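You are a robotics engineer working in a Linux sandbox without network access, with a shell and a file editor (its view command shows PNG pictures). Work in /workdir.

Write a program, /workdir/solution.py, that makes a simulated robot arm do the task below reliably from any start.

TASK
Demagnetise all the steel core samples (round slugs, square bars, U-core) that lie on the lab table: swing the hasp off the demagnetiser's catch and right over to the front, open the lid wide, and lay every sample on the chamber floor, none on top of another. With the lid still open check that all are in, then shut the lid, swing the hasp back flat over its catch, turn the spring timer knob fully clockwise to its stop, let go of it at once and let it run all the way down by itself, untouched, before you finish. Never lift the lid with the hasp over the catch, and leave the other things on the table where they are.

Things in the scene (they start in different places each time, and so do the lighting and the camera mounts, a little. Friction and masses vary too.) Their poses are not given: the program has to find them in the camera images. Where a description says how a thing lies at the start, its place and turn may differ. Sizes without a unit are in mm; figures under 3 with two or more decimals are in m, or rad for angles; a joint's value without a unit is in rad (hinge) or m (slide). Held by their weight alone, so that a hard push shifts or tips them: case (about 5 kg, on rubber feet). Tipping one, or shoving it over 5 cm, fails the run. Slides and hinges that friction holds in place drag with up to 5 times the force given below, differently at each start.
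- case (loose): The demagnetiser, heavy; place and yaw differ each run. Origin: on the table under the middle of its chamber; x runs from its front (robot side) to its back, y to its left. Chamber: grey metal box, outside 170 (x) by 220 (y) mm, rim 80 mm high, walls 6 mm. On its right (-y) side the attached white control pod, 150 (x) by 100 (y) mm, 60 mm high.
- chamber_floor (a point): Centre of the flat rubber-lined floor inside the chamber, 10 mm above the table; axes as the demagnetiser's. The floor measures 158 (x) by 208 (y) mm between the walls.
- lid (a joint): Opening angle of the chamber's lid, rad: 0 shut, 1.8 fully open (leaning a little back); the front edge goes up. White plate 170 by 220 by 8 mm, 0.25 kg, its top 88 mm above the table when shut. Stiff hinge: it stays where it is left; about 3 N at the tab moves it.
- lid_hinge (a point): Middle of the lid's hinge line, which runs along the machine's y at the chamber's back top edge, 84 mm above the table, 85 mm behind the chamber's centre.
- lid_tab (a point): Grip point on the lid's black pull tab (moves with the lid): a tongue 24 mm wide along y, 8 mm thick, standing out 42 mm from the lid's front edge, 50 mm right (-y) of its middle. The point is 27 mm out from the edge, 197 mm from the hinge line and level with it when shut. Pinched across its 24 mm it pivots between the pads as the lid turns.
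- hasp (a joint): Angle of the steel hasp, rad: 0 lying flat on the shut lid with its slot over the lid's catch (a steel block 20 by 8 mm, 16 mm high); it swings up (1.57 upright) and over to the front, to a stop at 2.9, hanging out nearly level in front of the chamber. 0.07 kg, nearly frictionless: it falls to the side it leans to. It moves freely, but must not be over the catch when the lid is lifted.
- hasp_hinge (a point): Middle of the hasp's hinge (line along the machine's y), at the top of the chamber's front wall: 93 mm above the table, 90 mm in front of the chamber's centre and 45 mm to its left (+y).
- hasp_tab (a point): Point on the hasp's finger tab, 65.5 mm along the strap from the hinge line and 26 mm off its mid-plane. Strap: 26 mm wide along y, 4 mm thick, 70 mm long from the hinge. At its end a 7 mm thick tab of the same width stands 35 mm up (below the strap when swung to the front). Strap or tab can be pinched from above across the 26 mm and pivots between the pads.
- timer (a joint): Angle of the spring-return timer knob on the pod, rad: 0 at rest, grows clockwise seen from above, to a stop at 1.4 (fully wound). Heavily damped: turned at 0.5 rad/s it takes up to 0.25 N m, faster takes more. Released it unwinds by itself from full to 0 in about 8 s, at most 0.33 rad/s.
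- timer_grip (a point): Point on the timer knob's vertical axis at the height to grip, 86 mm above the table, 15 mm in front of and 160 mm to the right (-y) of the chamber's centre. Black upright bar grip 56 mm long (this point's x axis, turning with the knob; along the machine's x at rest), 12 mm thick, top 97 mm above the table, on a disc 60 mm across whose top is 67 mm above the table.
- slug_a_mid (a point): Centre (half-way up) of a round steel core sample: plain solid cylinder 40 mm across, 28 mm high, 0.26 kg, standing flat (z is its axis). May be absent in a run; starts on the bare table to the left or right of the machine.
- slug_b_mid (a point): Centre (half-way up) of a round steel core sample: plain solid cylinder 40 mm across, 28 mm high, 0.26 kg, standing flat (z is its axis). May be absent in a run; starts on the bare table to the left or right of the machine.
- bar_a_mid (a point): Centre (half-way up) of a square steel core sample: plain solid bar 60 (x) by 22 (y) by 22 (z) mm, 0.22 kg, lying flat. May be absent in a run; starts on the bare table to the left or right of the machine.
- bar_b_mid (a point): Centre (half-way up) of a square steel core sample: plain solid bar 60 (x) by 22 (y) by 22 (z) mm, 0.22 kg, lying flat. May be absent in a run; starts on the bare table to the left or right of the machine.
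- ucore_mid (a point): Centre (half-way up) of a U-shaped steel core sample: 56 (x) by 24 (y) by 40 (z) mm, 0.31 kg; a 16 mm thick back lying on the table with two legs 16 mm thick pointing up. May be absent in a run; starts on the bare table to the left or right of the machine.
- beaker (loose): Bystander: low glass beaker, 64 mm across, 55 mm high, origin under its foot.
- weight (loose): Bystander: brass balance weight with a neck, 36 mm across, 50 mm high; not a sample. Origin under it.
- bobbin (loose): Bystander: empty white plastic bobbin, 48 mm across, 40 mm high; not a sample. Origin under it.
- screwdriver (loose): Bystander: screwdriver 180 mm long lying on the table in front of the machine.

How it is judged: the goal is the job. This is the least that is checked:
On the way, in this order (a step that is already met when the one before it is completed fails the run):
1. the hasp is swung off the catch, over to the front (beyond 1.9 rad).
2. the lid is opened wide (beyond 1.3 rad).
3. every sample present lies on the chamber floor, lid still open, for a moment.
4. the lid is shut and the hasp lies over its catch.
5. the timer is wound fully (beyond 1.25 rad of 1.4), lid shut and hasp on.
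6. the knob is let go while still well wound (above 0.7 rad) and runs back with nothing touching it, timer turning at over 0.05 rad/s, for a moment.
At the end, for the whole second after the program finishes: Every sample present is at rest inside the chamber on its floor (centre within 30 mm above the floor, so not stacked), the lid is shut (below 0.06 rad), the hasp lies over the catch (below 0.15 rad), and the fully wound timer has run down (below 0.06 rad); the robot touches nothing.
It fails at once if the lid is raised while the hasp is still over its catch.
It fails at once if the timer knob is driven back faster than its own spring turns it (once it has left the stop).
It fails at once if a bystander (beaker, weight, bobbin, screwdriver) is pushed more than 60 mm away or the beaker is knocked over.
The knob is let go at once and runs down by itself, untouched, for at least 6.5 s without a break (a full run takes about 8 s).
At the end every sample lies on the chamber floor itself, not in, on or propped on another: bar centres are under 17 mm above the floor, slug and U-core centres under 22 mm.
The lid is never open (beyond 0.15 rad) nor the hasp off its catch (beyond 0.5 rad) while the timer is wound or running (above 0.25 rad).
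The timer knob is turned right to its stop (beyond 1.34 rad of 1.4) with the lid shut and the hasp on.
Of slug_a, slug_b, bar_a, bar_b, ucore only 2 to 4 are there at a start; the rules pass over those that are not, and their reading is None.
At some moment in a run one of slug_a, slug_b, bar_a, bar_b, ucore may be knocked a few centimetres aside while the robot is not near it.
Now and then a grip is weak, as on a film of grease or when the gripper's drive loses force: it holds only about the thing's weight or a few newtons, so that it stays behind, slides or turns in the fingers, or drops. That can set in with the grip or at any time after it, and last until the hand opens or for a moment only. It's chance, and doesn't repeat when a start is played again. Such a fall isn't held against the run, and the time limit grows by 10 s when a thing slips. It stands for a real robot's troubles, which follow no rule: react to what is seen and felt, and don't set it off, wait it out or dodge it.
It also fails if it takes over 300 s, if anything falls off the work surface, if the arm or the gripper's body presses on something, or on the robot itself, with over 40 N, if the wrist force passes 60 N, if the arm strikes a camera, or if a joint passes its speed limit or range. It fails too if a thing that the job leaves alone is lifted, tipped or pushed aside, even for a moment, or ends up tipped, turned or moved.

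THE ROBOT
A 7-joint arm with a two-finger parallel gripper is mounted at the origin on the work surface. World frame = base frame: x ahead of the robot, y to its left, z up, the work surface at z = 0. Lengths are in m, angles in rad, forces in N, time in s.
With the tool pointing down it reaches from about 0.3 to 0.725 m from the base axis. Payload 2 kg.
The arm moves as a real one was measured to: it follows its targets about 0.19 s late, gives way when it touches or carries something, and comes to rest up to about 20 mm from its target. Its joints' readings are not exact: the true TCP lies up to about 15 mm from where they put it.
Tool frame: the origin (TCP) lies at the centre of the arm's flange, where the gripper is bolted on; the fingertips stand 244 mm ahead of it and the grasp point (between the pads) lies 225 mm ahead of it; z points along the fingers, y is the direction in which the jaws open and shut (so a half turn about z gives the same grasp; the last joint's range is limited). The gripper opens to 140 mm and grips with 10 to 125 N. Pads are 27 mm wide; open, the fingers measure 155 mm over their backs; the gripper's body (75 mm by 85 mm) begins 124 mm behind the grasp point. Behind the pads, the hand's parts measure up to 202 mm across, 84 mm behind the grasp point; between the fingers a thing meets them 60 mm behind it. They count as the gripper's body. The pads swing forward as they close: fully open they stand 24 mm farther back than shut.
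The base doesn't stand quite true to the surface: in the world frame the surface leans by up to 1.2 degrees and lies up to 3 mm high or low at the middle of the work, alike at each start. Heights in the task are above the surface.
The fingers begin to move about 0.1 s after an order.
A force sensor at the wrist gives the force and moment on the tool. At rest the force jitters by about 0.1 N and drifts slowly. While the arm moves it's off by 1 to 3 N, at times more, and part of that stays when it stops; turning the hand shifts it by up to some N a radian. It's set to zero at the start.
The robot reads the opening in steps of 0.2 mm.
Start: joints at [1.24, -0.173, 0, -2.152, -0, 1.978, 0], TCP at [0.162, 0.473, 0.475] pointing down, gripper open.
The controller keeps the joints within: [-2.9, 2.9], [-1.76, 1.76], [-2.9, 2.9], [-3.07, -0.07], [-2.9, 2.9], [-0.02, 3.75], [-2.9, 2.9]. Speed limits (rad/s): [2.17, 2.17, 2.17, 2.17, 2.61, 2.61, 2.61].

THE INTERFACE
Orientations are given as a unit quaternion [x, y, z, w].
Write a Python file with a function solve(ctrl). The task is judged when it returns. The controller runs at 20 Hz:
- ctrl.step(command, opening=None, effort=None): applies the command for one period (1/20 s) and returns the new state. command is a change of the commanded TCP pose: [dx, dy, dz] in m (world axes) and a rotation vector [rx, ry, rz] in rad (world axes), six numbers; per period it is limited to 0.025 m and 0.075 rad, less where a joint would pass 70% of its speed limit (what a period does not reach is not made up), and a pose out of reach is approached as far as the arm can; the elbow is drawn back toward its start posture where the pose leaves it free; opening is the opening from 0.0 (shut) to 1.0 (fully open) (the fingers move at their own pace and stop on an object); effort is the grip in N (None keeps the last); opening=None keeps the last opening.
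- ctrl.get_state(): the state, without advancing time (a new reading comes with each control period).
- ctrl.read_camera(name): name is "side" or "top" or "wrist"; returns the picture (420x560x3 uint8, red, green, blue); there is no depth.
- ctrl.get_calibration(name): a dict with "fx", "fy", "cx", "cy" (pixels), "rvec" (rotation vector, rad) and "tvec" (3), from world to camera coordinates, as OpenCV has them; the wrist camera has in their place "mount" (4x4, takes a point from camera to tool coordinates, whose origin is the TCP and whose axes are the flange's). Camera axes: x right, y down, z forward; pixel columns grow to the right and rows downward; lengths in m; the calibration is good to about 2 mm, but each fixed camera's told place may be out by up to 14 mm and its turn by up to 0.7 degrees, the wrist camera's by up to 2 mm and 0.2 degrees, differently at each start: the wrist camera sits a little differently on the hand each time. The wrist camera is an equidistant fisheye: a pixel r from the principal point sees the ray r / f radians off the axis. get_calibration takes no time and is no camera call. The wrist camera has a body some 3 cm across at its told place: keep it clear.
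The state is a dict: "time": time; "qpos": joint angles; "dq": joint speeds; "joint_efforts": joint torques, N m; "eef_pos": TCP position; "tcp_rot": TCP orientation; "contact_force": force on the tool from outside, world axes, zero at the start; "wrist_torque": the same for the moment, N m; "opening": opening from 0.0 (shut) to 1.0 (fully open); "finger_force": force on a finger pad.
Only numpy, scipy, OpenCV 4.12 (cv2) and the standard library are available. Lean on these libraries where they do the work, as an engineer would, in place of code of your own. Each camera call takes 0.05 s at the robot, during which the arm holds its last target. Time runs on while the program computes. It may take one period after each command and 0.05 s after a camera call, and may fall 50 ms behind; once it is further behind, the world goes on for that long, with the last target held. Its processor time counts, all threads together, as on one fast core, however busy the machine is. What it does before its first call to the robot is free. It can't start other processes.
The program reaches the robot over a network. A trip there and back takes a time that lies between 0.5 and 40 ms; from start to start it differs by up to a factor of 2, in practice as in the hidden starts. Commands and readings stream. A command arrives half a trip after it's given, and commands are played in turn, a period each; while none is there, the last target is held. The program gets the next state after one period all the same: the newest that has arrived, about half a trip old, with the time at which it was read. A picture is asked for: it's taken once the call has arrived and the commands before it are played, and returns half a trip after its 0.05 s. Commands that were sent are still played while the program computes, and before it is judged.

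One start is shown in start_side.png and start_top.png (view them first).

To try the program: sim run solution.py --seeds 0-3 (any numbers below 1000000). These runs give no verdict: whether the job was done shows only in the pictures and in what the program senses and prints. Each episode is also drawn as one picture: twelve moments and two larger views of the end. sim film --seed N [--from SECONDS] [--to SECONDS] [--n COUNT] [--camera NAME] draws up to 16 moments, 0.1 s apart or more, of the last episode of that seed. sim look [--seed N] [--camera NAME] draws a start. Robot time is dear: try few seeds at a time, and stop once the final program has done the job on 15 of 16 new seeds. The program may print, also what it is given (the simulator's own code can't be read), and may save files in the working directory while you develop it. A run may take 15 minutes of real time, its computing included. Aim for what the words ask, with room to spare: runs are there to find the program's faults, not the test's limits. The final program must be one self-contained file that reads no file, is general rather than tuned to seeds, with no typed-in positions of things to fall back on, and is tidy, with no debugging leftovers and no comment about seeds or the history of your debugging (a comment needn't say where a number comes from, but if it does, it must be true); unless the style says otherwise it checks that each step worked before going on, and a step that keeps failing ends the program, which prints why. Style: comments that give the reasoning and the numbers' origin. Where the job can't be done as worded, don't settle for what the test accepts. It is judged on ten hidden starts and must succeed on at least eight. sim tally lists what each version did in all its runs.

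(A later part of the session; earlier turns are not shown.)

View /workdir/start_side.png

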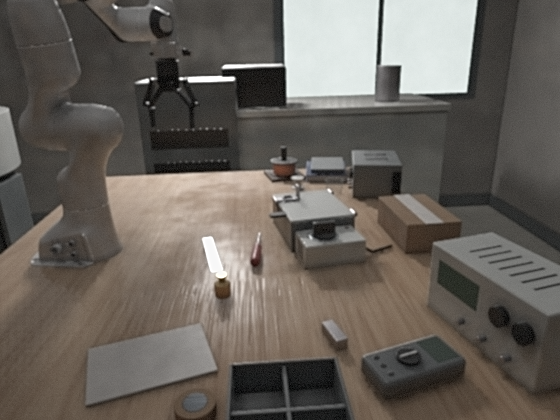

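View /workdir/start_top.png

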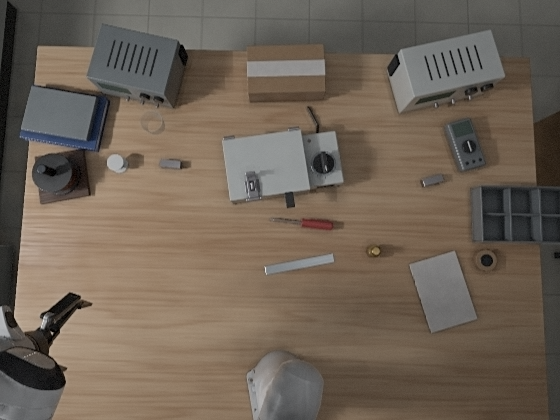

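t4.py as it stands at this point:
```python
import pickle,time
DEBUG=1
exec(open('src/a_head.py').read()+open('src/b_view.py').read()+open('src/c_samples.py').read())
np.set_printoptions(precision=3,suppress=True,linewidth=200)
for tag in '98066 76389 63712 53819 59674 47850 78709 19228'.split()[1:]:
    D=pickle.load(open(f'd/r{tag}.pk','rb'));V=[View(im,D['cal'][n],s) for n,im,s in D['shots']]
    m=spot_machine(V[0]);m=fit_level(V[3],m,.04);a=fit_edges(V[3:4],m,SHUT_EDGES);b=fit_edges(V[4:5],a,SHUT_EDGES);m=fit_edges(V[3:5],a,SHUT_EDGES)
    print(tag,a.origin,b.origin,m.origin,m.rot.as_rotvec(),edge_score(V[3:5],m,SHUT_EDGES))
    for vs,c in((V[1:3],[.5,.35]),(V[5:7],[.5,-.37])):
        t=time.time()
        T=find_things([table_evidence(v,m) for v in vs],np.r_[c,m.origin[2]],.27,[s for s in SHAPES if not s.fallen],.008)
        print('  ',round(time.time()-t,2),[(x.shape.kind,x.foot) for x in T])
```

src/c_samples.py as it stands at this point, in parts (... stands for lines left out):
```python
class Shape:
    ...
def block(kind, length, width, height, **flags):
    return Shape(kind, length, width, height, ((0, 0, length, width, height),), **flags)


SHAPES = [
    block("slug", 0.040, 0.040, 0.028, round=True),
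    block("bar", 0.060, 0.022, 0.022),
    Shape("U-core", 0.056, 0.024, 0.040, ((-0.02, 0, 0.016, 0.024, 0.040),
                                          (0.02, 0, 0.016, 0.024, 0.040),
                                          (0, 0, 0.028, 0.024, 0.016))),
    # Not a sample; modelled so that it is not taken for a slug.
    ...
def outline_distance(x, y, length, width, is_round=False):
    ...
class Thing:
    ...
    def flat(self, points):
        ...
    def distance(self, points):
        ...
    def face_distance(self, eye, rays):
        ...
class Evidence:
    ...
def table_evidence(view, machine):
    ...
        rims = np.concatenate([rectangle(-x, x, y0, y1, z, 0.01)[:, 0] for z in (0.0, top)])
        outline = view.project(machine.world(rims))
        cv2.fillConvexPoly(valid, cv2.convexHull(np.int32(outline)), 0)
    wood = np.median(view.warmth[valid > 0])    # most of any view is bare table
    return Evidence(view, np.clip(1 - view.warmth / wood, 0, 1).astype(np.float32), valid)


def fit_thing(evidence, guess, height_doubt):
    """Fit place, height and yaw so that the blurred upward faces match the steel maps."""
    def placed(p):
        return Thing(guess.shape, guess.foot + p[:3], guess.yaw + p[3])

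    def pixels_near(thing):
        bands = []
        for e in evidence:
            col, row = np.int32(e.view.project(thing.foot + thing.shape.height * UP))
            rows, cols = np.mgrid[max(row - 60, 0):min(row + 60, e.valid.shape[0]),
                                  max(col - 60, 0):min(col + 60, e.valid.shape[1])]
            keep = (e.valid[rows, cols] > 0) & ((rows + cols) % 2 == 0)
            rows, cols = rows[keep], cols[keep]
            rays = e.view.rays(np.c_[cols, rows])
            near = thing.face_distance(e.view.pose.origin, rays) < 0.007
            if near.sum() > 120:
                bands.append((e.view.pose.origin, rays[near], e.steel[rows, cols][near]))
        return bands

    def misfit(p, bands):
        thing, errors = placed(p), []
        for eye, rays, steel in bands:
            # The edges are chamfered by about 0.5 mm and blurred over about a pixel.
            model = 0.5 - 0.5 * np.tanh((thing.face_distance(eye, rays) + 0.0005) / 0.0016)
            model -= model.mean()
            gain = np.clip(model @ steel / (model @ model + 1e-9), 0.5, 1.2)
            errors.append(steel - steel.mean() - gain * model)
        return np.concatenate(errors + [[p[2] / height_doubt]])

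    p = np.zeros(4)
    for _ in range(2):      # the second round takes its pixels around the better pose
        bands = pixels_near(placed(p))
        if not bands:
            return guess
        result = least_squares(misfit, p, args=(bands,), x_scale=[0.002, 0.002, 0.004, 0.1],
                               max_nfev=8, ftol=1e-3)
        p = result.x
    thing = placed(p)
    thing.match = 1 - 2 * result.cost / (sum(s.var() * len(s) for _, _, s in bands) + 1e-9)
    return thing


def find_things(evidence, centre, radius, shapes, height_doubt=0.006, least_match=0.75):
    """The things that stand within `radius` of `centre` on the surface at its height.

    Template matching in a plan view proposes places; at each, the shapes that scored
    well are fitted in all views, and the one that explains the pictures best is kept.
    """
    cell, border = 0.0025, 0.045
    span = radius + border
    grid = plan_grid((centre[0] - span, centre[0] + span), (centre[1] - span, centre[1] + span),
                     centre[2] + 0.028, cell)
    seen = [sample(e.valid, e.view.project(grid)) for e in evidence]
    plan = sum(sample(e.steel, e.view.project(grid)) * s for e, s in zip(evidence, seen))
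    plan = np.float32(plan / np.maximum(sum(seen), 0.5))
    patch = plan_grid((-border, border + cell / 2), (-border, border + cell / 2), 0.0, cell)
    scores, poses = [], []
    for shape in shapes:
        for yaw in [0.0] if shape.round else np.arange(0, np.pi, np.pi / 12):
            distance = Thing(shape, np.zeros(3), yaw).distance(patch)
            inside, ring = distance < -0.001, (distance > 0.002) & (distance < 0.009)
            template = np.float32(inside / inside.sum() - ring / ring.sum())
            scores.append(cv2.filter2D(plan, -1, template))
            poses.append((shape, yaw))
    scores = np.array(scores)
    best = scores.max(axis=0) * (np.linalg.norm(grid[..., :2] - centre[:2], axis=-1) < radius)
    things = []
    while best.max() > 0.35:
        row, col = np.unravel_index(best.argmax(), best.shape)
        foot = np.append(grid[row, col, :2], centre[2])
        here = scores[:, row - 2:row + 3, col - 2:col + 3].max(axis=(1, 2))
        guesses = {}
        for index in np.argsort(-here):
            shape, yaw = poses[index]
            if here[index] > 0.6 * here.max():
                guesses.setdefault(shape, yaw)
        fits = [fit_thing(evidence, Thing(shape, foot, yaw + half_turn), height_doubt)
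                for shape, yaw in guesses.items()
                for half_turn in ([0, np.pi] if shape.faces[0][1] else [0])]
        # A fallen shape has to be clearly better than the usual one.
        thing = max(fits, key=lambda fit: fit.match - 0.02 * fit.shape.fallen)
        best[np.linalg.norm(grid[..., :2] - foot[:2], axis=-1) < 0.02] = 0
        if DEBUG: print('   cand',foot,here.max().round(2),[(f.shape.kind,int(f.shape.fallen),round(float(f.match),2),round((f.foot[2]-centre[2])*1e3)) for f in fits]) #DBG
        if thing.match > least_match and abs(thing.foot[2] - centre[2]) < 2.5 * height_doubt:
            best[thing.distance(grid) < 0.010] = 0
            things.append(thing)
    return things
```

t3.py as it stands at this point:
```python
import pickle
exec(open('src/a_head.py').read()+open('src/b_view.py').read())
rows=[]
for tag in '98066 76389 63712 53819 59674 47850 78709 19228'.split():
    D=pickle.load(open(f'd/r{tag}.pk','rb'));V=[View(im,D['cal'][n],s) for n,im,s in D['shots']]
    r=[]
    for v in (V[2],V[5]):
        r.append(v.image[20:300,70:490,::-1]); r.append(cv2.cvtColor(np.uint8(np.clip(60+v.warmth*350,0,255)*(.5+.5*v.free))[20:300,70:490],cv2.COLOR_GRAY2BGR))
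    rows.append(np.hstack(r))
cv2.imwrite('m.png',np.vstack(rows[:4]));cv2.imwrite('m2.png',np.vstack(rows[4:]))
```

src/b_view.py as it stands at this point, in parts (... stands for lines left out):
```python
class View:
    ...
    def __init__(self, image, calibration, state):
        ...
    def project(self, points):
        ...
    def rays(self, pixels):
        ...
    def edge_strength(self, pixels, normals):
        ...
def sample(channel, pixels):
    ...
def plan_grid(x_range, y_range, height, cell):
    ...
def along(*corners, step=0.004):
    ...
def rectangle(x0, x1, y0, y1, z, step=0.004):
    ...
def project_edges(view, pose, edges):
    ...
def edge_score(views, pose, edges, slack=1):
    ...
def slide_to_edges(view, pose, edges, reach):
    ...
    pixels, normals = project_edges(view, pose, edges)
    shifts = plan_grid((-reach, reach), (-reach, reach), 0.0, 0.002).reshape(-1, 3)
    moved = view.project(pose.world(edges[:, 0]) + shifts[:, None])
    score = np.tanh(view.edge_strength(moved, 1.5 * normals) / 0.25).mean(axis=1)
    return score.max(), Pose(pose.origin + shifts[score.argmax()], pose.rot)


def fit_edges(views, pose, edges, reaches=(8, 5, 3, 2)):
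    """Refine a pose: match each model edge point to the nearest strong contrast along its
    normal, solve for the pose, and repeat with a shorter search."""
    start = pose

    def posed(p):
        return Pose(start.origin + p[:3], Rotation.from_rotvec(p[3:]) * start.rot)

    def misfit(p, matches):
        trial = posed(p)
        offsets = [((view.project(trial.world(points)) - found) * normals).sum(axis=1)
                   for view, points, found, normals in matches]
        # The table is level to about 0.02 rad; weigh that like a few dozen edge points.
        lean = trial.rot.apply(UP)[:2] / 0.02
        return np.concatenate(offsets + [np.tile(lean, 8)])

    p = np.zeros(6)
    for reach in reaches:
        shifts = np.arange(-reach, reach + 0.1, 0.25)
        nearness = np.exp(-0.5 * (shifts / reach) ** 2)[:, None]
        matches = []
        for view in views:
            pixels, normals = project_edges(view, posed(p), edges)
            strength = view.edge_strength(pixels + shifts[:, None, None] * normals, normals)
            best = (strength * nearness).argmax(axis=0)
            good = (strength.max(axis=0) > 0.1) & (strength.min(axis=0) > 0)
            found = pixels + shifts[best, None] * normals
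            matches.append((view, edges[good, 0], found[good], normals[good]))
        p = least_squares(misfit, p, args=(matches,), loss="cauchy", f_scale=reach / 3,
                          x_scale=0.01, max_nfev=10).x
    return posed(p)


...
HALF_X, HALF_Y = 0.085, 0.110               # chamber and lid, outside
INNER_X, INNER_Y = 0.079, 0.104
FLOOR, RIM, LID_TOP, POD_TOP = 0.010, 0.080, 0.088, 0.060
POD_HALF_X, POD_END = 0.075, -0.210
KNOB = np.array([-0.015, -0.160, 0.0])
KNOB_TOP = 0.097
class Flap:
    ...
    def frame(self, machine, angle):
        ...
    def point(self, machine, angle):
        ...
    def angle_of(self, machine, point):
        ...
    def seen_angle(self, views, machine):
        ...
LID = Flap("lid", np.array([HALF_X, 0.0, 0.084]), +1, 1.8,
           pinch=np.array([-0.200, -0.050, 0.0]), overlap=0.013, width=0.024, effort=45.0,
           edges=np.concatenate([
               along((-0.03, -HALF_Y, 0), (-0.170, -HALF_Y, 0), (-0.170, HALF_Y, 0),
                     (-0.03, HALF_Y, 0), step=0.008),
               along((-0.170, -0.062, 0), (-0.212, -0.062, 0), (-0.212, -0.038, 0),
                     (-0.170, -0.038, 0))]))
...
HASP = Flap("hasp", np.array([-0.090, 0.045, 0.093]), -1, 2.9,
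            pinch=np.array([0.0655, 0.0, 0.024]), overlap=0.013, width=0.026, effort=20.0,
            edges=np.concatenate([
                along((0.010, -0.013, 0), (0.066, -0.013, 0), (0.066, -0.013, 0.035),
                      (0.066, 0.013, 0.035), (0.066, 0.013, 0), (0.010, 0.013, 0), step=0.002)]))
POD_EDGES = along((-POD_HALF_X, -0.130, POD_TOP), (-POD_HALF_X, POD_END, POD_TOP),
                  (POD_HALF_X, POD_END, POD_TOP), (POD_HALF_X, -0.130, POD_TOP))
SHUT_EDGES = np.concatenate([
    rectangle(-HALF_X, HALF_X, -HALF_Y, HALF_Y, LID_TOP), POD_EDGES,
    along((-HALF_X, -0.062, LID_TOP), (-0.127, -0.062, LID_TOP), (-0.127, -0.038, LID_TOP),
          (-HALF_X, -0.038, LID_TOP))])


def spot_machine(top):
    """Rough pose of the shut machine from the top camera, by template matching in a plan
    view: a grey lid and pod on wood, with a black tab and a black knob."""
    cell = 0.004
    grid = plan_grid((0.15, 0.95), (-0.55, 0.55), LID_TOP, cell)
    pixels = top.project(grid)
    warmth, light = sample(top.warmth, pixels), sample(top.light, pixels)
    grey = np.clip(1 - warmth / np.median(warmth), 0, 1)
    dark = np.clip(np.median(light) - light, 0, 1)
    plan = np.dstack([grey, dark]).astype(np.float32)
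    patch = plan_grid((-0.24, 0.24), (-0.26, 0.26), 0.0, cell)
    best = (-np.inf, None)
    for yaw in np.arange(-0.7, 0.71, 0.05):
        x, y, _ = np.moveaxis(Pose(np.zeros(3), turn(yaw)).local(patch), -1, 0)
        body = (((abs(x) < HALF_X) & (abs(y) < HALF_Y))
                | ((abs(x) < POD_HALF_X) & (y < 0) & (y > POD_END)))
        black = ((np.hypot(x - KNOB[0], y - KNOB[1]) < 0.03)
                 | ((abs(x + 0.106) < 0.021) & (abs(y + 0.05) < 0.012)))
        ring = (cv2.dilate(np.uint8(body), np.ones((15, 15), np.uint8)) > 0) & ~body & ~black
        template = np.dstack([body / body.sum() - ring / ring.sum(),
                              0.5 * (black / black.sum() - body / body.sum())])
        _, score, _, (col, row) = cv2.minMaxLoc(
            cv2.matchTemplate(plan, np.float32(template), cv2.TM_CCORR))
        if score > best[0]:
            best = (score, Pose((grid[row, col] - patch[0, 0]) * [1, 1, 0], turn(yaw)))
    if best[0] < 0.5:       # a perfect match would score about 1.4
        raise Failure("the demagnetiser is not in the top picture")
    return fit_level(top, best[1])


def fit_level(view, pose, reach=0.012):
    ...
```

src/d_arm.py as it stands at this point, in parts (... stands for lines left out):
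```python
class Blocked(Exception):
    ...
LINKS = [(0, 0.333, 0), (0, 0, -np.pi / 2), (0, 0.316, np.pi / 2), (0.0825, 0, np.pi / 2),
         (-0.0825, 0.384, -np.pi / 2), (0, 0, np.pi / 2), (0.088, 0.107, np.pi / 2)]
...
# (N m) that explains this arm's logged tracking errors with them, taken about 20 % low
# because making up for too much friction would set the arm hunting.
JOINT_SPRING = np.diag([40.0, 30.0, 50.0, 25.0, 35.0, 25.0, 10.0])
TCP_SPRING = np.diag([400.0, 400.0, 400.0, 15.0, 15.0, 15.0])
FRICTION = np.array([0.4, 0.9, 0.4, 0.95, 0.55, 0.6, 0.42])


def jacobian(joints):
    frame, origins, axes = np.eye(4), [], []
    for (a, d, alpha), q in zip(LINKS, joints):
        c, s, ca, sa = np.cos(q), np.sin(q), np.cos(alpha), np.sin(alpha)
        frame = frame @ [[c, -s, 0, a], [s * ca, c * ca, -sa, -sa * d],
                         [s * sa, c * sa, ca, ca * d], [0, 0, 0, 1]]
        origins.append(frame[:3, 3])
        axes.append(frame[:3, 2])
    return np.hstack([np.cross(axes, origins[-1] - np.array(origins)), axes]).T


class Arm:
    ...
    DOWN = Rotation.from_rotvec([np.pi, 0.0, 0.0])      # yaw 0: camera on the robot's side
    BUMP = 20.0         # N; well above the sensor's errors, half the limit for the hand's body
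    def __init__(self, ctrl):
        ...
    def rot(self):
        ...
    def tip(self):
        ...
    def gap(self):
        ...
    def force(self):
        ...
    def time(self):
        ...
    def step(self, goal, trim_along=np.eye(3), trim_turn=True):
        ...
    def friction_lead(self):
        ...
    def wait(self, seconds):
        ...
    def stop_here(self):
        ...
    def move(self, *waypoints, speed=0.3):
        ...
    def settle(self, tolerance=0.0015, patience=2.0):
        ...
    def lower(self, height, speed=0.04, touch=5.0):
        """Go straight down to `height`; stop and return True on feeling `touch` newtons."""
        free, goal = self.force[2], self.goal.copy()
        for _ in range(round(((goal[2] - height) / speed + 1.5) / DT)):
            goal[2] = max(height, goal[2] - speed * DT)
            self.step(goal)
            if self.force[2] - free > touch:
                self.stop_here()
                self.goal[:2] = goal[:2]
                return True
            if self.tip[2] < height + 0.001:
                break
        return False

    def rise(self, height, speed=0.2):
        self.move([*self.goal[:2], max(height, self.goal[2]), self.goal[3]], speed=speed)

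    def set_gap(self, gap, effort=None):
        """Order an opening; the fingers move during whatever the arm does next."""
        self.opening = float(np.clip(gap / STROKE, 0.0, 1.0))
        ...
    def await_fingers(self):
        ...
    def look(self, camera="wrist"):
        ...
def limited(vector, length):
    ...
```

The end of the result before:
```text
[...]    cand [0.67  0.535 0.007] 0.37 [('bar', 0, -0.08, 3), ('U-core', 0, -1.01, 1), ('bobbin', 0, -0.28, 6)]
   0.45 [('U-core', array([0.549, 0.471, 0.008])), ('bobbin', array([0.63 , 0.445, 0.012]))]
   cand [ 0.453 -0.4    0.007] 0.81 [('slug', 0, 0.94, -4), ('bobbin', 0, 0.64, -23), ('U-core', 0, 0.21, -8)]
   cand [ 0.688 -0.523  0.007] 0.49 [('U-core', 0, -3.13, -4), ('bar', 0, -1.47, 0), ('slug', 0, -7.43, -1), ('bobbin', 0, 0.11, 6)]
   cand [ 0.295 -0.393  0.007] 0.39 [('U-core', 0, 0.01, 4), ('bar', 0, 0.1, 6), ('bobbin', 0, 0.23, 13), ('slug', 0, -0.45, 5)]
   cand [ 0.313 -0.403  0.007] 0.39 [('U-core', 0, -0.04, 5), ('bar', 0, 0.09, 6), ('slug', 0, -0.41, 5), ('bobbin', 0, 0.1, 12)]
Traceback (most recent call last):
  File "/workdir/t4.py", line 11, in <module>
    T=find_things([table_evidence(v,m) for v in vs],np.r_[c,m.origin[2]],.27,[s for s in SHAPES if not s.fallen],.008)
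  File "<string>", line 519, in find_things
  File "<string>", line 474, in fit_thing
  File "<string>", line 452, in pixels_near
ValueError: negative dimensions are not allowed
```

```bash
cd /workdir; python3 - <<'E'
s=open('src/c_samples.py').read()
s=s.replace('''            rows, cols = np.mgrid[max(row - 60, 0):min(row + 60, e.valid.shape[0]),
                                  max(col - 60, 0):min(col + 60, e.valid.shape[1])]
''','''            rows, cols = np.mgrid[slice(*np.clip([row - 60, row + 60], 0, e.valid.shape[0])),
                                  slice(*np.clip([col - 60, col + 60], 0, e.valid.shape[1]))]
''')
s=s.replace('''    plan = np.float32(plan / np.maximum(sum(seen), 0.5))
''','''    plan = np.float32((plan + 0.005) / (sum(seen) + 0.01))      # 0.5 where nothing is seen
''')
s=s.replace("best.max() > 0.35","best.max() > 0.42")
open('src/c_samples.py','w').write(s)
E
python3 t4.py | awk '!/cand/ || /0\.[6-9][0-9]?, /'
```

```text
76389 [ 0.588 -0.101  0.009] [ 0.588 -0.102  0.007] [ 0.588 -0.102  0.008] [-0.008 -0.018 -0.065] 0.8713996393217457
   cand [0.473 0.243 0.008] 0.85 [('slug', 0, 0.98, 1), ('bobbin', 0, 0.58, -20), ('U-core', 0, 0.21, -11)]
   cand [0.598 0.43  0.008] 0.56 [('bobbin', 0, 0.96, 5), ('U-core', 0, 0.22, -8), ('bar', 0, 0.25, -1), ('slug', 0, -0.79, 6)]
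   0.39 [('slug', array([0.472, 0.243, 0.009])), ('bobbin', array([0.596, 0.429, 0.012]))]
   cand [ 0.51  -0.388  0.008] 0.78 [('bar', 0, 0.95, -4), ('U-core', 0, 0.77, -10)]
   cand [ 0.34  -0.155  0.008] 0.46 [('U-core', 0, 0.29, -24), ('slug', 0, 0.27, -19), ('bar', 0, 0.64, -19), ('bobbin', 0, 0.32, -12)]
   0.62 [('bar', array([ 0.511, -0.389,  0.004]))]
63712 [0.547 0.052 0.008] [0.547 0.052 0.006] [0.547 0.052 0.007] [-0.006 -0.011  0.082] 0.8522470034594346
   cand [0.553 0.473 0.007] 0.63 [('U-core', 0, 0.87, 0), ('bar', 0, 0.63, 10), ('bobbin', 0, 0.24, 1), ('slug', 0, 0.2, -5)]
   cand [0.638 0.45  0.007] 0.5 [('bobbin', 0, 0.92, 4), ('U-core', 0, 0.09, -11), ('bar', 0, 0.05, -4), ('slug', 0, -0.2, 10)]
   0.33 [('U-core', array([0.549, 0.471, 0.008])), ('bobbin', array([0.63 , 0.445, 0.012]))]
   cand [ 0.453 -0.4    0.007] 0.81 [('slug', 0, 0.94, -4), ('bobbin', 0, 0.64, -23), ('U-core', 0, 0.21, -8)]
   0.22 [('slug', array([ 0.453, -0.4  ,  0.003]))]
53819 [ 0.594 -0.085  0.006] [ 0.594 -0.086  0.005] [ 0.594 -0.086  0.005] [-0.004 -0.015 -0.19 ] 0.887335284491897
   cand [0.613 0.333 0.005] 0.87 [('slug', 0, 0.97, 4), ('bobbin', 0, 0.58, -18)]
   cand [0.455 0.295 0.005] 0.84 [('bar', 0, 0.95, -1), ('U-core', 0, 0.79, -11)]
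   cand [0.58  0.46  0.005] 0.59 [('bobbin', 0, 0.96, 3), ('U-core', 0, 0.22, -7), ('bar', 0, 0.3, -2), ('slug', 0, -0.16, 8)]
   0.39 [('slug', array([0.611, 0.332, 0.009])), ('bar', array([0.454, 0.294, 0.005])), ('bobbin', array([0.579, 0.457, 0.009]))]
   cand [ 0.46  -0.39   0.005] 0.85 [('bar', 0, 0.89, 9), ('U-core', 0, 0.85, -2), ('slug', 0, 0.18, -2)]
   cand [ 0.475 -0.463  0.005] 0.84 [('slug', 0, 0.95, -2), ('bobbin', 0, 0.59, -19), ('U-core', 0, 0.19, -12)]
   cand [ 0.333 -0.58   0.005] 0.61 [('slug', 0, 0.61, -11), ('U-core', 0, 0.42, -1), ('bobbin', 0, 0.13, -12), ('bar', 0, 0.25, -1)]
   cand [ 0.343 -0.153  0.005] 0.45 [('U-core', 0, 0.31, -23), ('bar', 0, 0.73, -20), ('slug', 0, 0.28, -18), ('bobbin', 0, 0.32, -13)]
   0.62 [('bar', array([ 0.459, -0.39 ,  0.014])), ('slug', array([ 0.475, -0.464,  0.003]))]
59674 [ 0.592 -0.034  0.009] [ 0.592 -0.035  0.007] [ 0.592 -0.035  0.007] [-0.006 -0.016 -0.105] 0.864545226727844
   cand [0.338 0.323 0.007] 0.86 [('bar', 0, 0.93, -1), ('U-core', 0, 0.69, -8)]
   cand [0.58  0.41  0.007] 0.79 [('slug', 0, 0.96, 4), ('bobbin', 0, 0.58, -14), ('U-core', 0, 0.19, -7)]
   cand [0.63  0.485 0.007] 0.46 [('bobbin', 0, 0.92, 4), ('U-core', 0, -0.07, -12), ('bar', 0, 0.02, -6), ('slug', 0, -0.33, 9)]
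   0.33 [('bar', array([0.336, 0.322, 0.006])), ('slug', array([0.579, 0.409, 0.011])), ('bobbin', array([0.625, 0.478, 0.011]))]
   cand [ 0.338 -0.155  0.007] 0.48 [('slug', 0, 0.29, -19), ('U-core', 0, 0.33, -24), ('bar', 0, 0.68, -18), ('bobbin', 0, 0.33, -10)]
   cand [ 0.623 -0.585  0.007] 0.42 [('bar', 0, -0.4, 1), ('U-core', 0, 0.13, 2), ('bobbin', 0, 0.24, 11), ('slug', 0, -0.66, 3)]
   0.31 []
47850 [0.608 0.095 0.01 ] [0.609 0.094 0.008] [0.609 0.094 0.008] [-0.004 -0.019 -0.075] 0.9021796684760552
   cand [0.513 0.378 0.008] 0.83 [('bar', 0, 0.97, -1), ('U-core', 0, 0.78, -9)]
   cand [0.52  0.315 0.008] 0.82 [('bar', 0, 0.98, 1), ('U-core', 0, 0.79, -6)]
   cand [0.548 0.455 0.008] 0.68 [('bar', 0, 0.72, 11), ('U-core', 0, 0.85, 1), ('bobbin', 0, 0.23, 2)]
   cand [0.64  0.478 0.008] 0.5 [('bobbin', 0, 0.93, 4), ('U-core', 0, 0.0, -14), ('bar', 0, 0.09, -7), ('slug', 0, -0.17, 9)]
   0.38 [('bar', array([0.514, 0.378, 0.008])), ('bar', array([0.521, 0.316, 0.009])), ('U-core', array([0.545, 0.453, 0.009])), ('bobbin', array([0.632, 0.472, 0.013]))]
   cand [ 0.503 -0.363  0.008] 0.84 [('slug', 0, 0.95, -5), ('bobbin', 0, 0.65, -24), ('U-core', 0, 0.21, -10)]
   cand [ 0.34  -0.155  0.008] 0.44 [('slug', 0, 0.26, -20), ('U-core', 0, 0.29, -24), ('bar', 0, 0.65, -20), ('bobbin', 0, 0.32, -9)]
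   0.54 [('slug', array([ 0.504, -0.362,  0.003]))]
78709 [0.635 0.044 0.01 ] [0.636 0.042 0.008] [0.636 0.043 0.009] [-0.007 -0.021 -0.171] 0.9264291956804801
   cand [0.423 0.24  0.009] 0.92 [('bar', 0, 0.95, -1), ('U-core', 0, 0.63, -15)]
   cand [0.56  0.448 0.009] 0.85 [('bar', 0, 0.95, 1), ('U-core', 0, 0.64, -6)]
   cand [0.653 0.465 0.009] 0.51 [('bobbin', 0, 0.93, 5), ('U-core', 0, 0.11, -13), ('bar', 0, 0.25, -5), ('slug', 0, -0.25, 11)]
   0.4 [('bar', array([0.422, 0.237, 0.008])), ('bar', array([0.559, 0.448, 0.01 ])), ('bobbin', array([0.641, 0.459, 0.014]))]
   cand [ 0.483 -0.423  0.009] 0.92 [('slug', 0, 0.94, -4), ('bobbin', 0, 0.62, -24)]
   cand [ 0.43  -0.503  0.009] 0.91 [('slug', 0, 0.92, -2), ('bobbin', 0, 0.54, -22), ('U-core', 0, 0.16, -11)]
   cand [ 0.34  -0.155  0.009] 0.48 [('U-core', 0, 0.31, -24), ('slug', 0, 0.29, -20), ('bar', 0, 0.69, -20), ('bobbin', 0, 0.33, -11)]
   cand [ 0.328 -0.578  0.009] 0.58 [('slug', 0, 0.6, -9), ('U-core', 0, 0.53, 1), ('bobbin', 0, 0.15, -9), ('bar', 0, 0.21, -1)]
   0.69 [('slug', array([ 0.483, -0.423,  0.004])), ('slug', array([ 0.429, -0.503,  0.007]))]
19228 [0.572 0.12  0.009] [0.572 0.119 0.007] [0.572 0.119 0.008] [-0.    -0.024 -0.167] 0.9270728536439832
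   cand [0.563 0.365 0.008] 0.85 [('slug', 0, 0.98, 2), ('bobbin', 0, 0.6, -19), ('U-core', 0, 0.23, -8)]
   cand [0.61  0.288 0.008] 0.83 [('bar', 0, 0.96, 2), ('U-core', 0, 0.72, -10)]
   cand [0.583 0.448 0.008] 0.59 [('bobbin', 0, 0.96, 3), ('U-core', 0, 0.22, -8), ('bar', 0, 0.3, -3), ('slug', 0, -0.47, 7)]
   cand [0.65  0.55  0.008] 0.44 [('bar', 0, 0.25, 5), ('U-core', 0, -0.66, 0), ('bobbin', 0, 0.35, 12), ('slug', 0, -0.15, 3)]
   cand [0.665 0.533 0.008] 0.42 [('bar', 0, 0.05, 4), ('U-core', 0, -0.15, 3), ('bobbin', 0, 0.02, 10), ('slug', 0, -0.65, 3)]
   0.45 [('slug', array([0.561, 0.364, 0.01 ])), ('bar', array([0.611, 0.286, 0.01 ])), ('bobbin', array([0.583, 0.448, 0.011]))]
   cand [ 0.328 -0.578  0.008] 0.56 [('slug', 0, 0.6, -8), ('U-core', 0, 0.52, 2), ('bobbin', 0, 0.16, -8), ('bar', 0, 0.26, 0)]
   0.23 []
```

```bash
cd /workdir; cat > t5.py <<'E'
import pickle,time
DEBUG=0
exec(open('src/a_head.py').read()+open('src/b_view.py').read()+open('src/c_samples.py').read())
np.set_printoptions(precision=3,suppress=True,linewidth=200)
rows=[]
for tag,sl,f,yaw in (('53819',(5,7),[.46,-.39,.003],.8),('63712',(1,3),[.549,.471,.008],0),('47850',(1,3),[.545,.453,.009],0.1)):
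    D=pickle.load(open(f'd/r{tag}.pk','rb'));V=[View(im,D['cal'][n],s) for n,im,s in D['shots']]
    m=spot_machine(V[0]);E=[table_evidence(v,m) for v in V[slice(*sl)]]
    t=max((fit_thing(E,Thing(SHAPES[2],np.array(f),y),.008) for y in (yaw,-yaw)),key=lambda t:t.match);print(t.foot,t.match)
    r=[]
    for e in E:
        c,w=np.int32(e.view.project(t.foot+.03*UP));rr,cc=np.mgrid[w-35:w+35,c-35:c+35]
        d=t.face_distance(e.view.pose.origin,e.view.rays(np.c_[cc.ravel(),rr.ravel()])).reshape(70,70)
        mod=.5-.5*np.tanh((d+.0005)/.0016)
        for x in (e.view.image[rr,cc,::-1],np.uint8(np.dstack([e.steel[rr,cc]]*3)*255),np.uint8(np.dstack([mod,e.steel[rr,cc],mod])*255)): r.append(cv2.resize(x,None,fx=4,fy=4,interpolation=0))
    rows.append(np.hstack(r))
cv2.imwrite('m.png',np.vstack(rows))
E
python3 t5.py
```

View /workdir/m.png

```text
[ 0.46  -0.39   0.002] 0.8470868088333602
[0.549 0.471 0.008] 0.8708845484938825
[0.545 0.453 0.009] 0.8468919102111692
```

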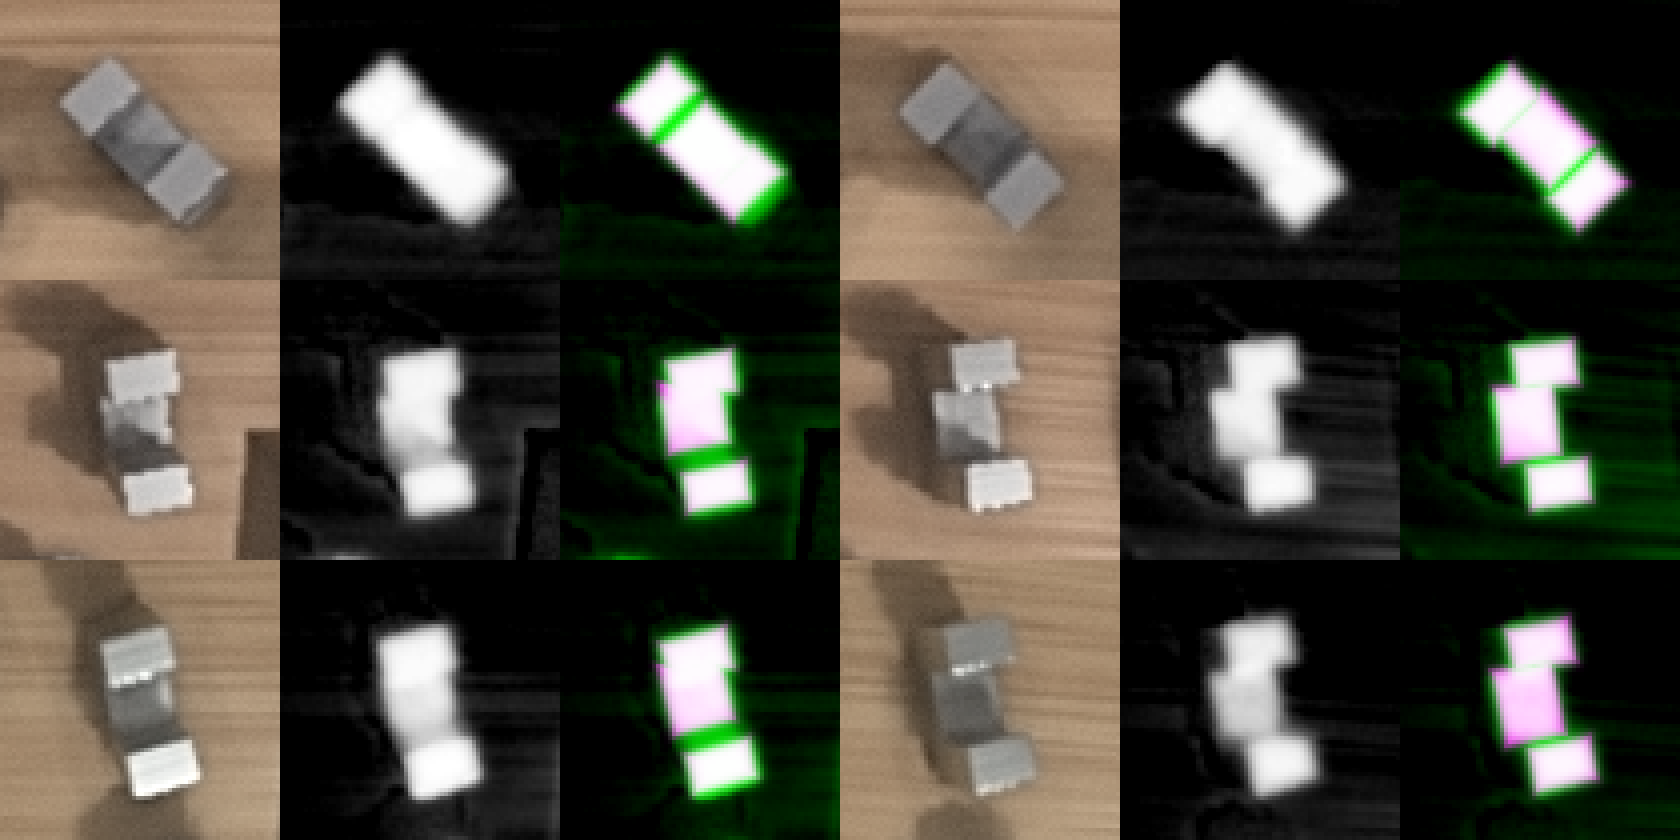

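```bash
cd /workdir; python3 - <<'E'
s=open('src/c_samples.py').read()
a=s.index('    Shape("U-core", 0.056, 0.024, 0.040, ((-0.02'); b=s.index('    # Not a sample')
s=s[:a]+'''    # The legs' inner sides mirror the back between them; a shelf half-way up stands for each.
    Shape("U-core", 0.056, 0.024, 0.040, ((0, 0, 0.028, 0.024, 0.016),
                                          (-0.013, 0, 0.012, 0.024, 0.028),
                                          (0.013, 0, 0.012, 0.024, 0.028),
                                          (-0.02, 0, 0.016, 0.024, 0.040),
                                          (0.02, 0, 0.016, 0.024, 0.040))),
'''+s[b:]
s=s.replace('''        # A fallen shape has to be clearly better than the usual one.
        thing = max(fits, key=lambda fit: fit.match - 0.02 * fit.shape.fallen)
''','''        # Floating above the surface counts against a shape, and so does having fallen.
        thing = max(fits, key=lambda fit: fit.match - 0.02 * fit.shape.fallen
                    - 0.015 * ((fit.foot[2] - centre[2]) / height_doubt) ** 2)
''')
s=s.replace('''def fit_thing(''','''def chamber_evidence(view, machine):
    """On the black rubber floor steel is told by its brightness."""
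    valid = np.zeros_like(view.free)
    floor = rectangle(-INNER_X + 0.003, INNER_X - 0.003, -INNER_Y + 0.003, INNER_Y - 0.003, FLOOR)
    cv2.fillPoly(valid, [np.int32(view.project(machine.world(floor[:, 0])))], 1)
    valid *= view.free
    rubber = np.median(view.light[valid > 0])
    return Evidence(view, np.clip((view.light - rubber - 0.15) / 0.4, 0, 1), valid)


def fit_thing(''')
open('src/c_samples.py','w').write(s)

s=open('src/b_view.py').read()
s=s.replace('''def fit_edges(views, pose, edges, reaches=(8, 5, 3, 2)):''','''def fit_edges(views, pose, edges, reaches=(8, 5, 3, 2), slide_only=False):''')
s=s.replace('''solve for the pose, and repeat with a shorter search."""
    start = pose
''','''solve for the pose, and repeat with a shorter search.  With `slide_only` the
    height and the lean are kept."""
    start = pose
    free = np.eye(6)[:, [0, 1, 5]] if slide_only else np.eye(6)
''')
s=s.replace('''        return Pose(start.origin + p[:3], Rotation.from_rotvec(p[3:]) * start.rot)''','''        change = free @ p
        return Pose(start.origin + change[:3], Rotation.from_rotvec(change[3:]) * start.rot)''')
s=s.replace("    p = np.zeros(6)\n","    p = np.zeros(free.shape[1])\n")
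s=s.replace('''

def spot_machine''','''OPEN_EDGES = np.concatenate([
    along((HALF_X, -HALF_Y, RIM), (-HALF_X, -HALF_Y, RIM), (-HALF_X, HALF_Y, RIM),
          (HALF_X, HALF_Y, RIM)), POD_EDGES])


def spot_machine''')
s+='''
def knob_angle(view, machine):
    """The timer's angle, from the white pointer line on the front half of its black bar."""
    angles = np.arange(-0.3, 1.7, 0.02)
    radii = np.linspace(0.012, 0.024, 7)
    across = np.array([-0.004, 0.0, 0.004])
    best = (-np.inf, 0.0)
    for angle in angles:
        line = np.stack(np.broadcast_arrays(-radii, across[:, None], KNOB_TOP), axis=-1)
        points = Pose(KNOB, turn(-angle)).world(line)
        left, middle, right = sample(view.light, view.project(machine.world(points)))
        best = max(best, (np.mean(middle - np.maximum(left, right)), angle))
    return best[1]

'''
open('src/b_view.py','w').write(s)

s=open('src/d_arm.py').read()
s=s.replace('''        for _ in range(round(((goal[2] - height) / speed + 1.5) / DT)):
            goal[2] = max(height, goal[2] - speed * DT)
''','''        for _ in range(round(((goal[2] - height) / speed + 2.0) / DT)):
            # Easing off over the last centimetre keeps the lagging arm from overshooting.
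            pace = min(speed, 0.01 + 3.0 * (goal[2] - height))
            goal[2] = max(height, goal[2] - pace * DT)
''')
s=s.replace('''    def rise(self''','''    def relax(self, free):
        """Give way until the force is back at `free`, so that the hand does not spring off
        when it lets go."""
        for _ in range(16):
            load = self.force - free
            if np.linalg.norm(load) < 3.0:
                break
            self.trim += GIVE * load
            self.wait(DT)

    def rise(self''')
s=s.replace('''

def jacobian''','''# m per N and period when giving way: at some 500 N/m a force halves in about 0.35 s.
GIVE = 0.0002


def jacobian''')
open('src/d_arm.py','w').write(s)
E
cat > src/e_plan.py <<'E'

# ----------------------------------------------------------------------------- clearances

def hand_points(gap):
    """Points on the outside of the hand, from the shut fingertips, for a hand pointing down
    at yaw 0: the fingers, the body, the wrist and the camera on its bracket."""
    half, tip = gap / 2, tip_retreat(gap)
    # (half width in x, outer y, height), from `hand_parts`, then the body and the wrist.
    profile = np.array([(PAD_WIDTH / 2, half + PAD_THICK, tip),
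                        (PAD_WIDTH / 2, half + PAD_THICK, tip + 0.058),
                        (0.014, half + 0.033, tip + 0.072), (0.020, 0.066, 0.143),
                        (0.040, 0.066, 0.150), (0.045, 0.050, 0.240), (0.050, 0.050, 0.300)])
    edge = along(*profile, step=0.012)[:, 0]
    edge = np.concatenate([profile, edge])
    camera = [(x, y, z) for x in (-0.095, -0.07) for y in (-0.02, 0.02) for z in (0.205, 0.245)]
    return np.concatenate([edge * [sx, sy, 1] for sx in (-1, 1) for sy in (-1, 1)] + [camera])


def pad_points(gap):
    """The footprints of both pads."""
    return np.array([(x, side * (gap / 2 + y), 0.0) for side in (-1, 1)
                     for x in np.linspace(-PAD_WIDTH / 2, PAD_WIDTH / 2, 5) for y in (0, PAD_THICK)])


def machine_clearance(points, lid_angle, inside):
    """Distance of points in the machine's frame from the open machine, with the hand either
    inside the chamber or outside it."""
    x, y, z = np.moveaxis(points, -1, 0)

    def below(level, top):      # a thing that stands up to `top`, at this level distance
        return np.where(z > top, np.hypot(np.maximum(level, 0), z - top), level)

    # The lid with its tab and catch, thickened on its outer side.
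    c, s = np.cos(lid_angle), np.sin(lid_angle)
    dx, dz = x - LID.hinge[0], z - LID.hinge[2]
    out, through = s * dz - c * dx, s * dx + c * dz
    lid = np.maximum.reduce([abs(y) - HALF_Y, -out, out - 0.212, -0.004 - through, through - 0.04])
    if inside:
        return np.minimum(lid, below(np.minimum(INNER_X - abs(x), INNER_Y - abs(y)), RIM))
    return np.minimum.reduce([
        lid, below(outline_distance(x, y, 2 * HALF_X, 2 * HALF_Y), RIM),
        below(outline_distance(x, y + 0.160, 2 * POD_HALF_X, 0.100), POD_TOP),
        below(np.hypot(x - KNOB[0], y - KNOB[1]) - 0.030, KNOB_TOP),
        below(outline_distance(x + 0.125, y - HASP.hinge[1], 0.085, 0.045), 0.115)])


class Clutter:
    """Level distance to whatever is not bare wood around a sample, from a view above it."""

    CELL, SPAN = 0.002, 0.13

    def __init__(self, view, target):
        # Grey things, the faintly grey glass beaker, and brass and red, which are warmer
        # than wood.  The thresholds are about three times the wood grain's own contrast.
        warmth = cv2.GaussianBlur(view.warmth, (0, 0), 1.0)
        nearby = cv2.medianBlur(np.uint8(np.clip(warmth * 250, 0, 255)), 61) / 250
        wood = np.median(warmth[view.free > 0])
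        odd = (warmth < 0.55 * wood) | (warmth < nearby - 0.07) | (warmth > wood + 0.25)
        odd = np.float32(odd) * view.free
        self.corner = target.foot[:2] - self.SPAN
        ranges = [(c, c + 2 * self.SPAN) for c in self.corner]
        taken = False
        for height in (0.020, 0.045):       # the tops of low things and of tall things
            grid = plan_grid(*ranges, target.foot[2] + height, self.CELL)
            rays = (grid - view.pose.origin).reshape(-1, 3)
            own = target.face_distance(view.pose.origin, rays).reshape(grid.shape[:2]) < 0.006
            taken = taken | (sample(odd, view.project(grid)) > 0.5) & ~own
        self.map = cv2.distanceTransform(np.uint8(~taken), cv2.DIST_L2, 5) * self.CELL

    def distance(self, points):
        return sample(self.map, ((points[..., :2] - self.corner) / self.CELL)[..., ::-1])


@dataclass
class Grasp:
    yaw: float
    width: float            # of the sample between the pads
    gap: float              # opening on the way down
    clearance: float


GRIP_HEIGHT = 0.005         # fingertips above the surface: 17 mm of pad on the lowest sample


def plan_grasp(thing, machine, lid_angle, distance_to_others, inside=False):
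    """The grasp with most room around the hand; across the short side if there is room."""
    shape, bearing = thing.shape, np.arctan2(thing.foot[1], thing.foot[0])
    if shape.round:
        ways = [(yaw, shape.width) for yaw in np.arange(0, np.pi, np.pi / 18)]
    else:
        ways = [(thing.yaw, shape.width)]
        if shape.kind != "slug":    # a slug on its side is only gripped by its flat ends
            ways.append((thing.yaw + np.pi / 2, shape.length))
    rated = []
    for direction, width in ways:
        # Of the two half turns take the one with the camera on the robot's side.
        yaw = machine.yaw + wrap(direction - machine.yaw, np.pi)
        for spare in (0.010, 0.006):        # between each pad and the sample
            gap = width + 2 * spare
            hand = Pose(thing.foot + (GRIP_HEIGHT - tip_retreat(width)) * UP, turn(yaw))
            body = machine.local(hand.world(hand_points(gap)))
            clearance = min(distance_to_others(hand.world(pad_points(gap))).min(),
                            machine_clearance(body, lid_angle, inside).min())
            # The knuckles pass over low things, but had better not have to.
            overhang = distance_to_others(hand.world(pad_points(gap + 0.05))).min()
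            merit = (min(clearance, 0.018) + 0.4 * spare + 0.1 * min(overhang, 0.02)
                     - 0.009 * (width > shape.width) - 0.001 * abs(yaw - bearing))
            rated.append((merit, Grasp(yaw, width, gap, clearance)))
    return max(rated, key=lambda pair: pair[0])[1]


RELEASE_SPARE = 0.005       # how far each pad draws back to let go inside the chamber


def plan_place(thing, grasp, machine, lid_angle, placed):
    """Where to set a held sample down: (the sample as it will lie, hand yaw, clearance).

    Any place with 10 mm of room for the sample and the opening fingers will do; of those
    the one farthest into a corner is taken, which leaves the most floor for the rest.
    """
    spots = plan_grid((-0.06, 0.061), (-0.08, 0.081), FLOOR, 0.004).reshape(-1, 1, 3)
    gap, shape = grasp.width + 2 * RELEASE_SPARE, thing.shape
    if shape.round:
        angles = np.linspace(0, 2 * np.pi, 16, endpoint=False)
        rim = np.c_[np.cos(angles), np.sin(angles), 0 * angles] * shape.length / 2
    else:
        x, y = shape.length / 2, shape.width / 2
        rim = np.concatenate([rectangle(-x, x, -y, y, 0.0, 0.01)[:, 0],
                              [(x, y, 0), (x, -y, 0), (-x, y, 0), (-x, -y, 0)]])
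    rim = turn(thing.yaw - grasp.yaw).apply(rim)
    best = (-np.inf, None)
    for yaw in (0.0, np.pi / 2, -np.pi / 2):
        body = np.concatenate([hand_points(gap) + GRIP_HEIGHT * UP, rim])
        clearance = machine_clearance(spots + turn(yaw).apply(body), lid_angle, True).min(axis=1)
        low = machine.world(spots + turn(yaw).apply(np.concatenate([pad_points(gap), rim])))
        for other in placed:
            clearance = np.minimum(clearance, other.distance(low).min(axis=1))
        merit = (np.minimum(clearance, 0.010) + 0.02 * abs(spots[:, 0, 0])
                 + 0.01 * abs(spots[:, 0, 1]) - 0.001 * abs(yaw))
        index = merit.argmax()
        if merit[index] > best[0]:
            hand_yaw = machine.yaw + yaw
            lying = Thing(shape, machine.world(spots[index, 0]), hand_yaw + thing.yaw - grasp.yaw)
            best = (merit[index], (lying, hand_yaw, clearance[index]))
    return best[1]

E
cat > t6.py <<'E'
import itertools,time
DEBUG=0
exec(''.join(open('src/'+f).read() for f in('a_head.py','b_view.py','c_samples.py','e_plan.py')))
m=Pose(np.zeros(3),turn(0))
S={'s':(0,.04,0),'b':(1,.022,0),'B':(1,.06,np.pi/2),'u':(2,.024,0),'U':(2,.056,np.pi/2)}
for seq in 'ssbb bbss sbsb subb ussb bbus Bssb sBsu UBss ssUB BBUs sbUs'.split():
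    P=[];o=[];t=time.time()
    for c in seq:
        i,w,y=S[c];l,hy,cl=plan_place(Thing(SHAPES[i],np.zeros(3),0),Grasp(y,w,0,0),m,1.72,P);P.append(l);o.append((*(l.foot[:2]*1e3).round().tolist(),round(hy,1),round(float(cl)*1e3)))
    print(seq,o,round(time.time()-t,2))
E
python3 t6.py;python3 t4.py | awk '/cand/ && /0\.[789][0-9]?, /' | grep "U-core', 0, 0.[789]"
```

```text
ssbb [(-48.0, 40.0, np.float64(0.0), 11), (-48.0, -40.0, np.float64(0.0), 11), (36.0, 48.0, np.float64(0.0), 10), (36.0, -48.0, np.float64(0.0), 10)] 0.11
bbss [(36.0, 48.0, np.float64(0.0), 10), (-36.0, 48.0, np.float64(0.0), 10), (-48.0, -40.0, np.float64(0.0), 11), (40.0, -40.0, np.float64(0.0), 11)] 0.1
sbsb [(-48.0, 40.0, np.float64(0.0), 11), (36.0, 48.0, np.float64(0.0), 10), (-48.0, -40.0, np.float64(0.0), 11), (36.0, -48.0, np.float64(0.0), 10)] 0.11
subb [(-48.0, 40.0, np.float64(0.0), 11), (40.0, 44.0, np.float64(0.0), 11), (36.0, -48.0, np.float64(0.0), 10), (-36.0, -48.0, np.float64(0.0), 10)] 0.11
ussb [(40.0, 44.0, np.float64(0.0), 11), (-48.0, 40.0, np.float64(0.0), 11), (-48.0, -40.0, np.float64(0.0), 11), (36.0, -48.0, np.float64(0.0), 10)] 0.12
bbus [(36.0, 48.0, np.float64(0.0), 10), (-36.0, 48.0, np.float64(0.0), 10), (40.0, -44.0, np.float64(0.0), 11), (-48.0, -40.0, np.float64(0.0), 11)] 0.11
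Bssb [(-52.0, 36.0, np.float64(0.0), 10), (-48.0, -40.0, np.float64(0.0), 11), (40.0, 40.0, np.float64(0.0), 11), (36.0, -48.0, np.float64(0.0), 10)] 0.12
sBsu [(-48.0, 40.0, np.float64(0.0), 11), (-52.0, -36.0, np.float64(0.0), 10), (40.0, 40.0, np.float64(0.0), 11), (40.0, -44.0, np.float64(0.0), 11)] 0.12
UBss [(-52.0, 36.0, np.float64(0.0), 11), (40.0, 36.0, np.float64(0.0), 10), (-48.0, -40.0, np.float64(0.0), 11), (40.0, -40.0, np.float64(0.0), 11)] 0.12
ssUB [(-48.0, 40.0, np.float64(0.0), 11), (-48.0, -40.0, np.float64(0.0), 11), (40.0, 36.0, np.float64(0.0), 11), (4.0, 36.0, np.float64(0.0), 10)] 0.12
BBUs [(-52.0, 36.0, np.float64(0.0), 10), (40.0, 36.0, np.float64(0.0), 10), (-16.0, 36.0, np.float64(0.0), 11), (-48.0, -40.0, np.float64(0.0), 11)] 0.13
sbUs [(-48.0, 40.0, np.float64(0.0), 11), (36.0, 48.0, np.float64(0.0), 10), (-52.0, -36.0, np.float64(0.0), 11), (40.0, -40.0, np.float64(0.0), 11)] 0.12
   cand [ 0.51  -0.388  0.008] 0.78 [('bar', 0, 0.95, -4), ('U-core', 0, 0.82, -10)]
   cand [0.553 0.473 0.007] 0.63 [('U-core', 0, 0.9, 2), ('bar', 0, 0.63, 10), ('bobbin', 0, 0.24, 1), ('slug', 0, 0.2, -5)]
   cand [0.455 0.295 0.005] 0.84 [('bar', 0, 0.95, -1), ('U-core', 0, 0.85, -11)]
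   cand [ 0.46  -0.39   0.005] 0.85 [('bar', 0, 0.89, 9), ('U-core', 0, 0.91, -1), ('slug', 0, 0.18, -2)]
   cand [0.338 0.323 0.007] 0.86 [('bar', 0, 0.93, -1), ('U-core', 0, 0.75, -12)]
   cand [0.513 0.378 0.008] 0.83 [('bar', 0, 0.97, -1), ('U-core', 0, 0.85, -9)]
   cand [0.52  0.315 0.008] 0.82 [('bar', 0, 0.98, 1), ('U-core', 0, 0.84, -6)]
   cand [0.548 0.455 0.008] 0.68 [('bar', 0, 0.72, 11), ('U-core', 0, 0.89, 2), ('bobbin', 0, 0.23, 2)]
   cand [0.423 0.24  0.009] 0.92 [('bar', 0, 0.95, -1), ('U-core', 0, 0.74, -13)]
   cand [0.56  0.448 0.009] 0.85 [('bar', 0, 0.95, 1), ('U-core', 0, 0.81, -5)]
   cand [0.61  0.288 0.008] 0.83 [('bar', 0, 0.96, 2), ('U-core', 0, 0.87, -7)]
```

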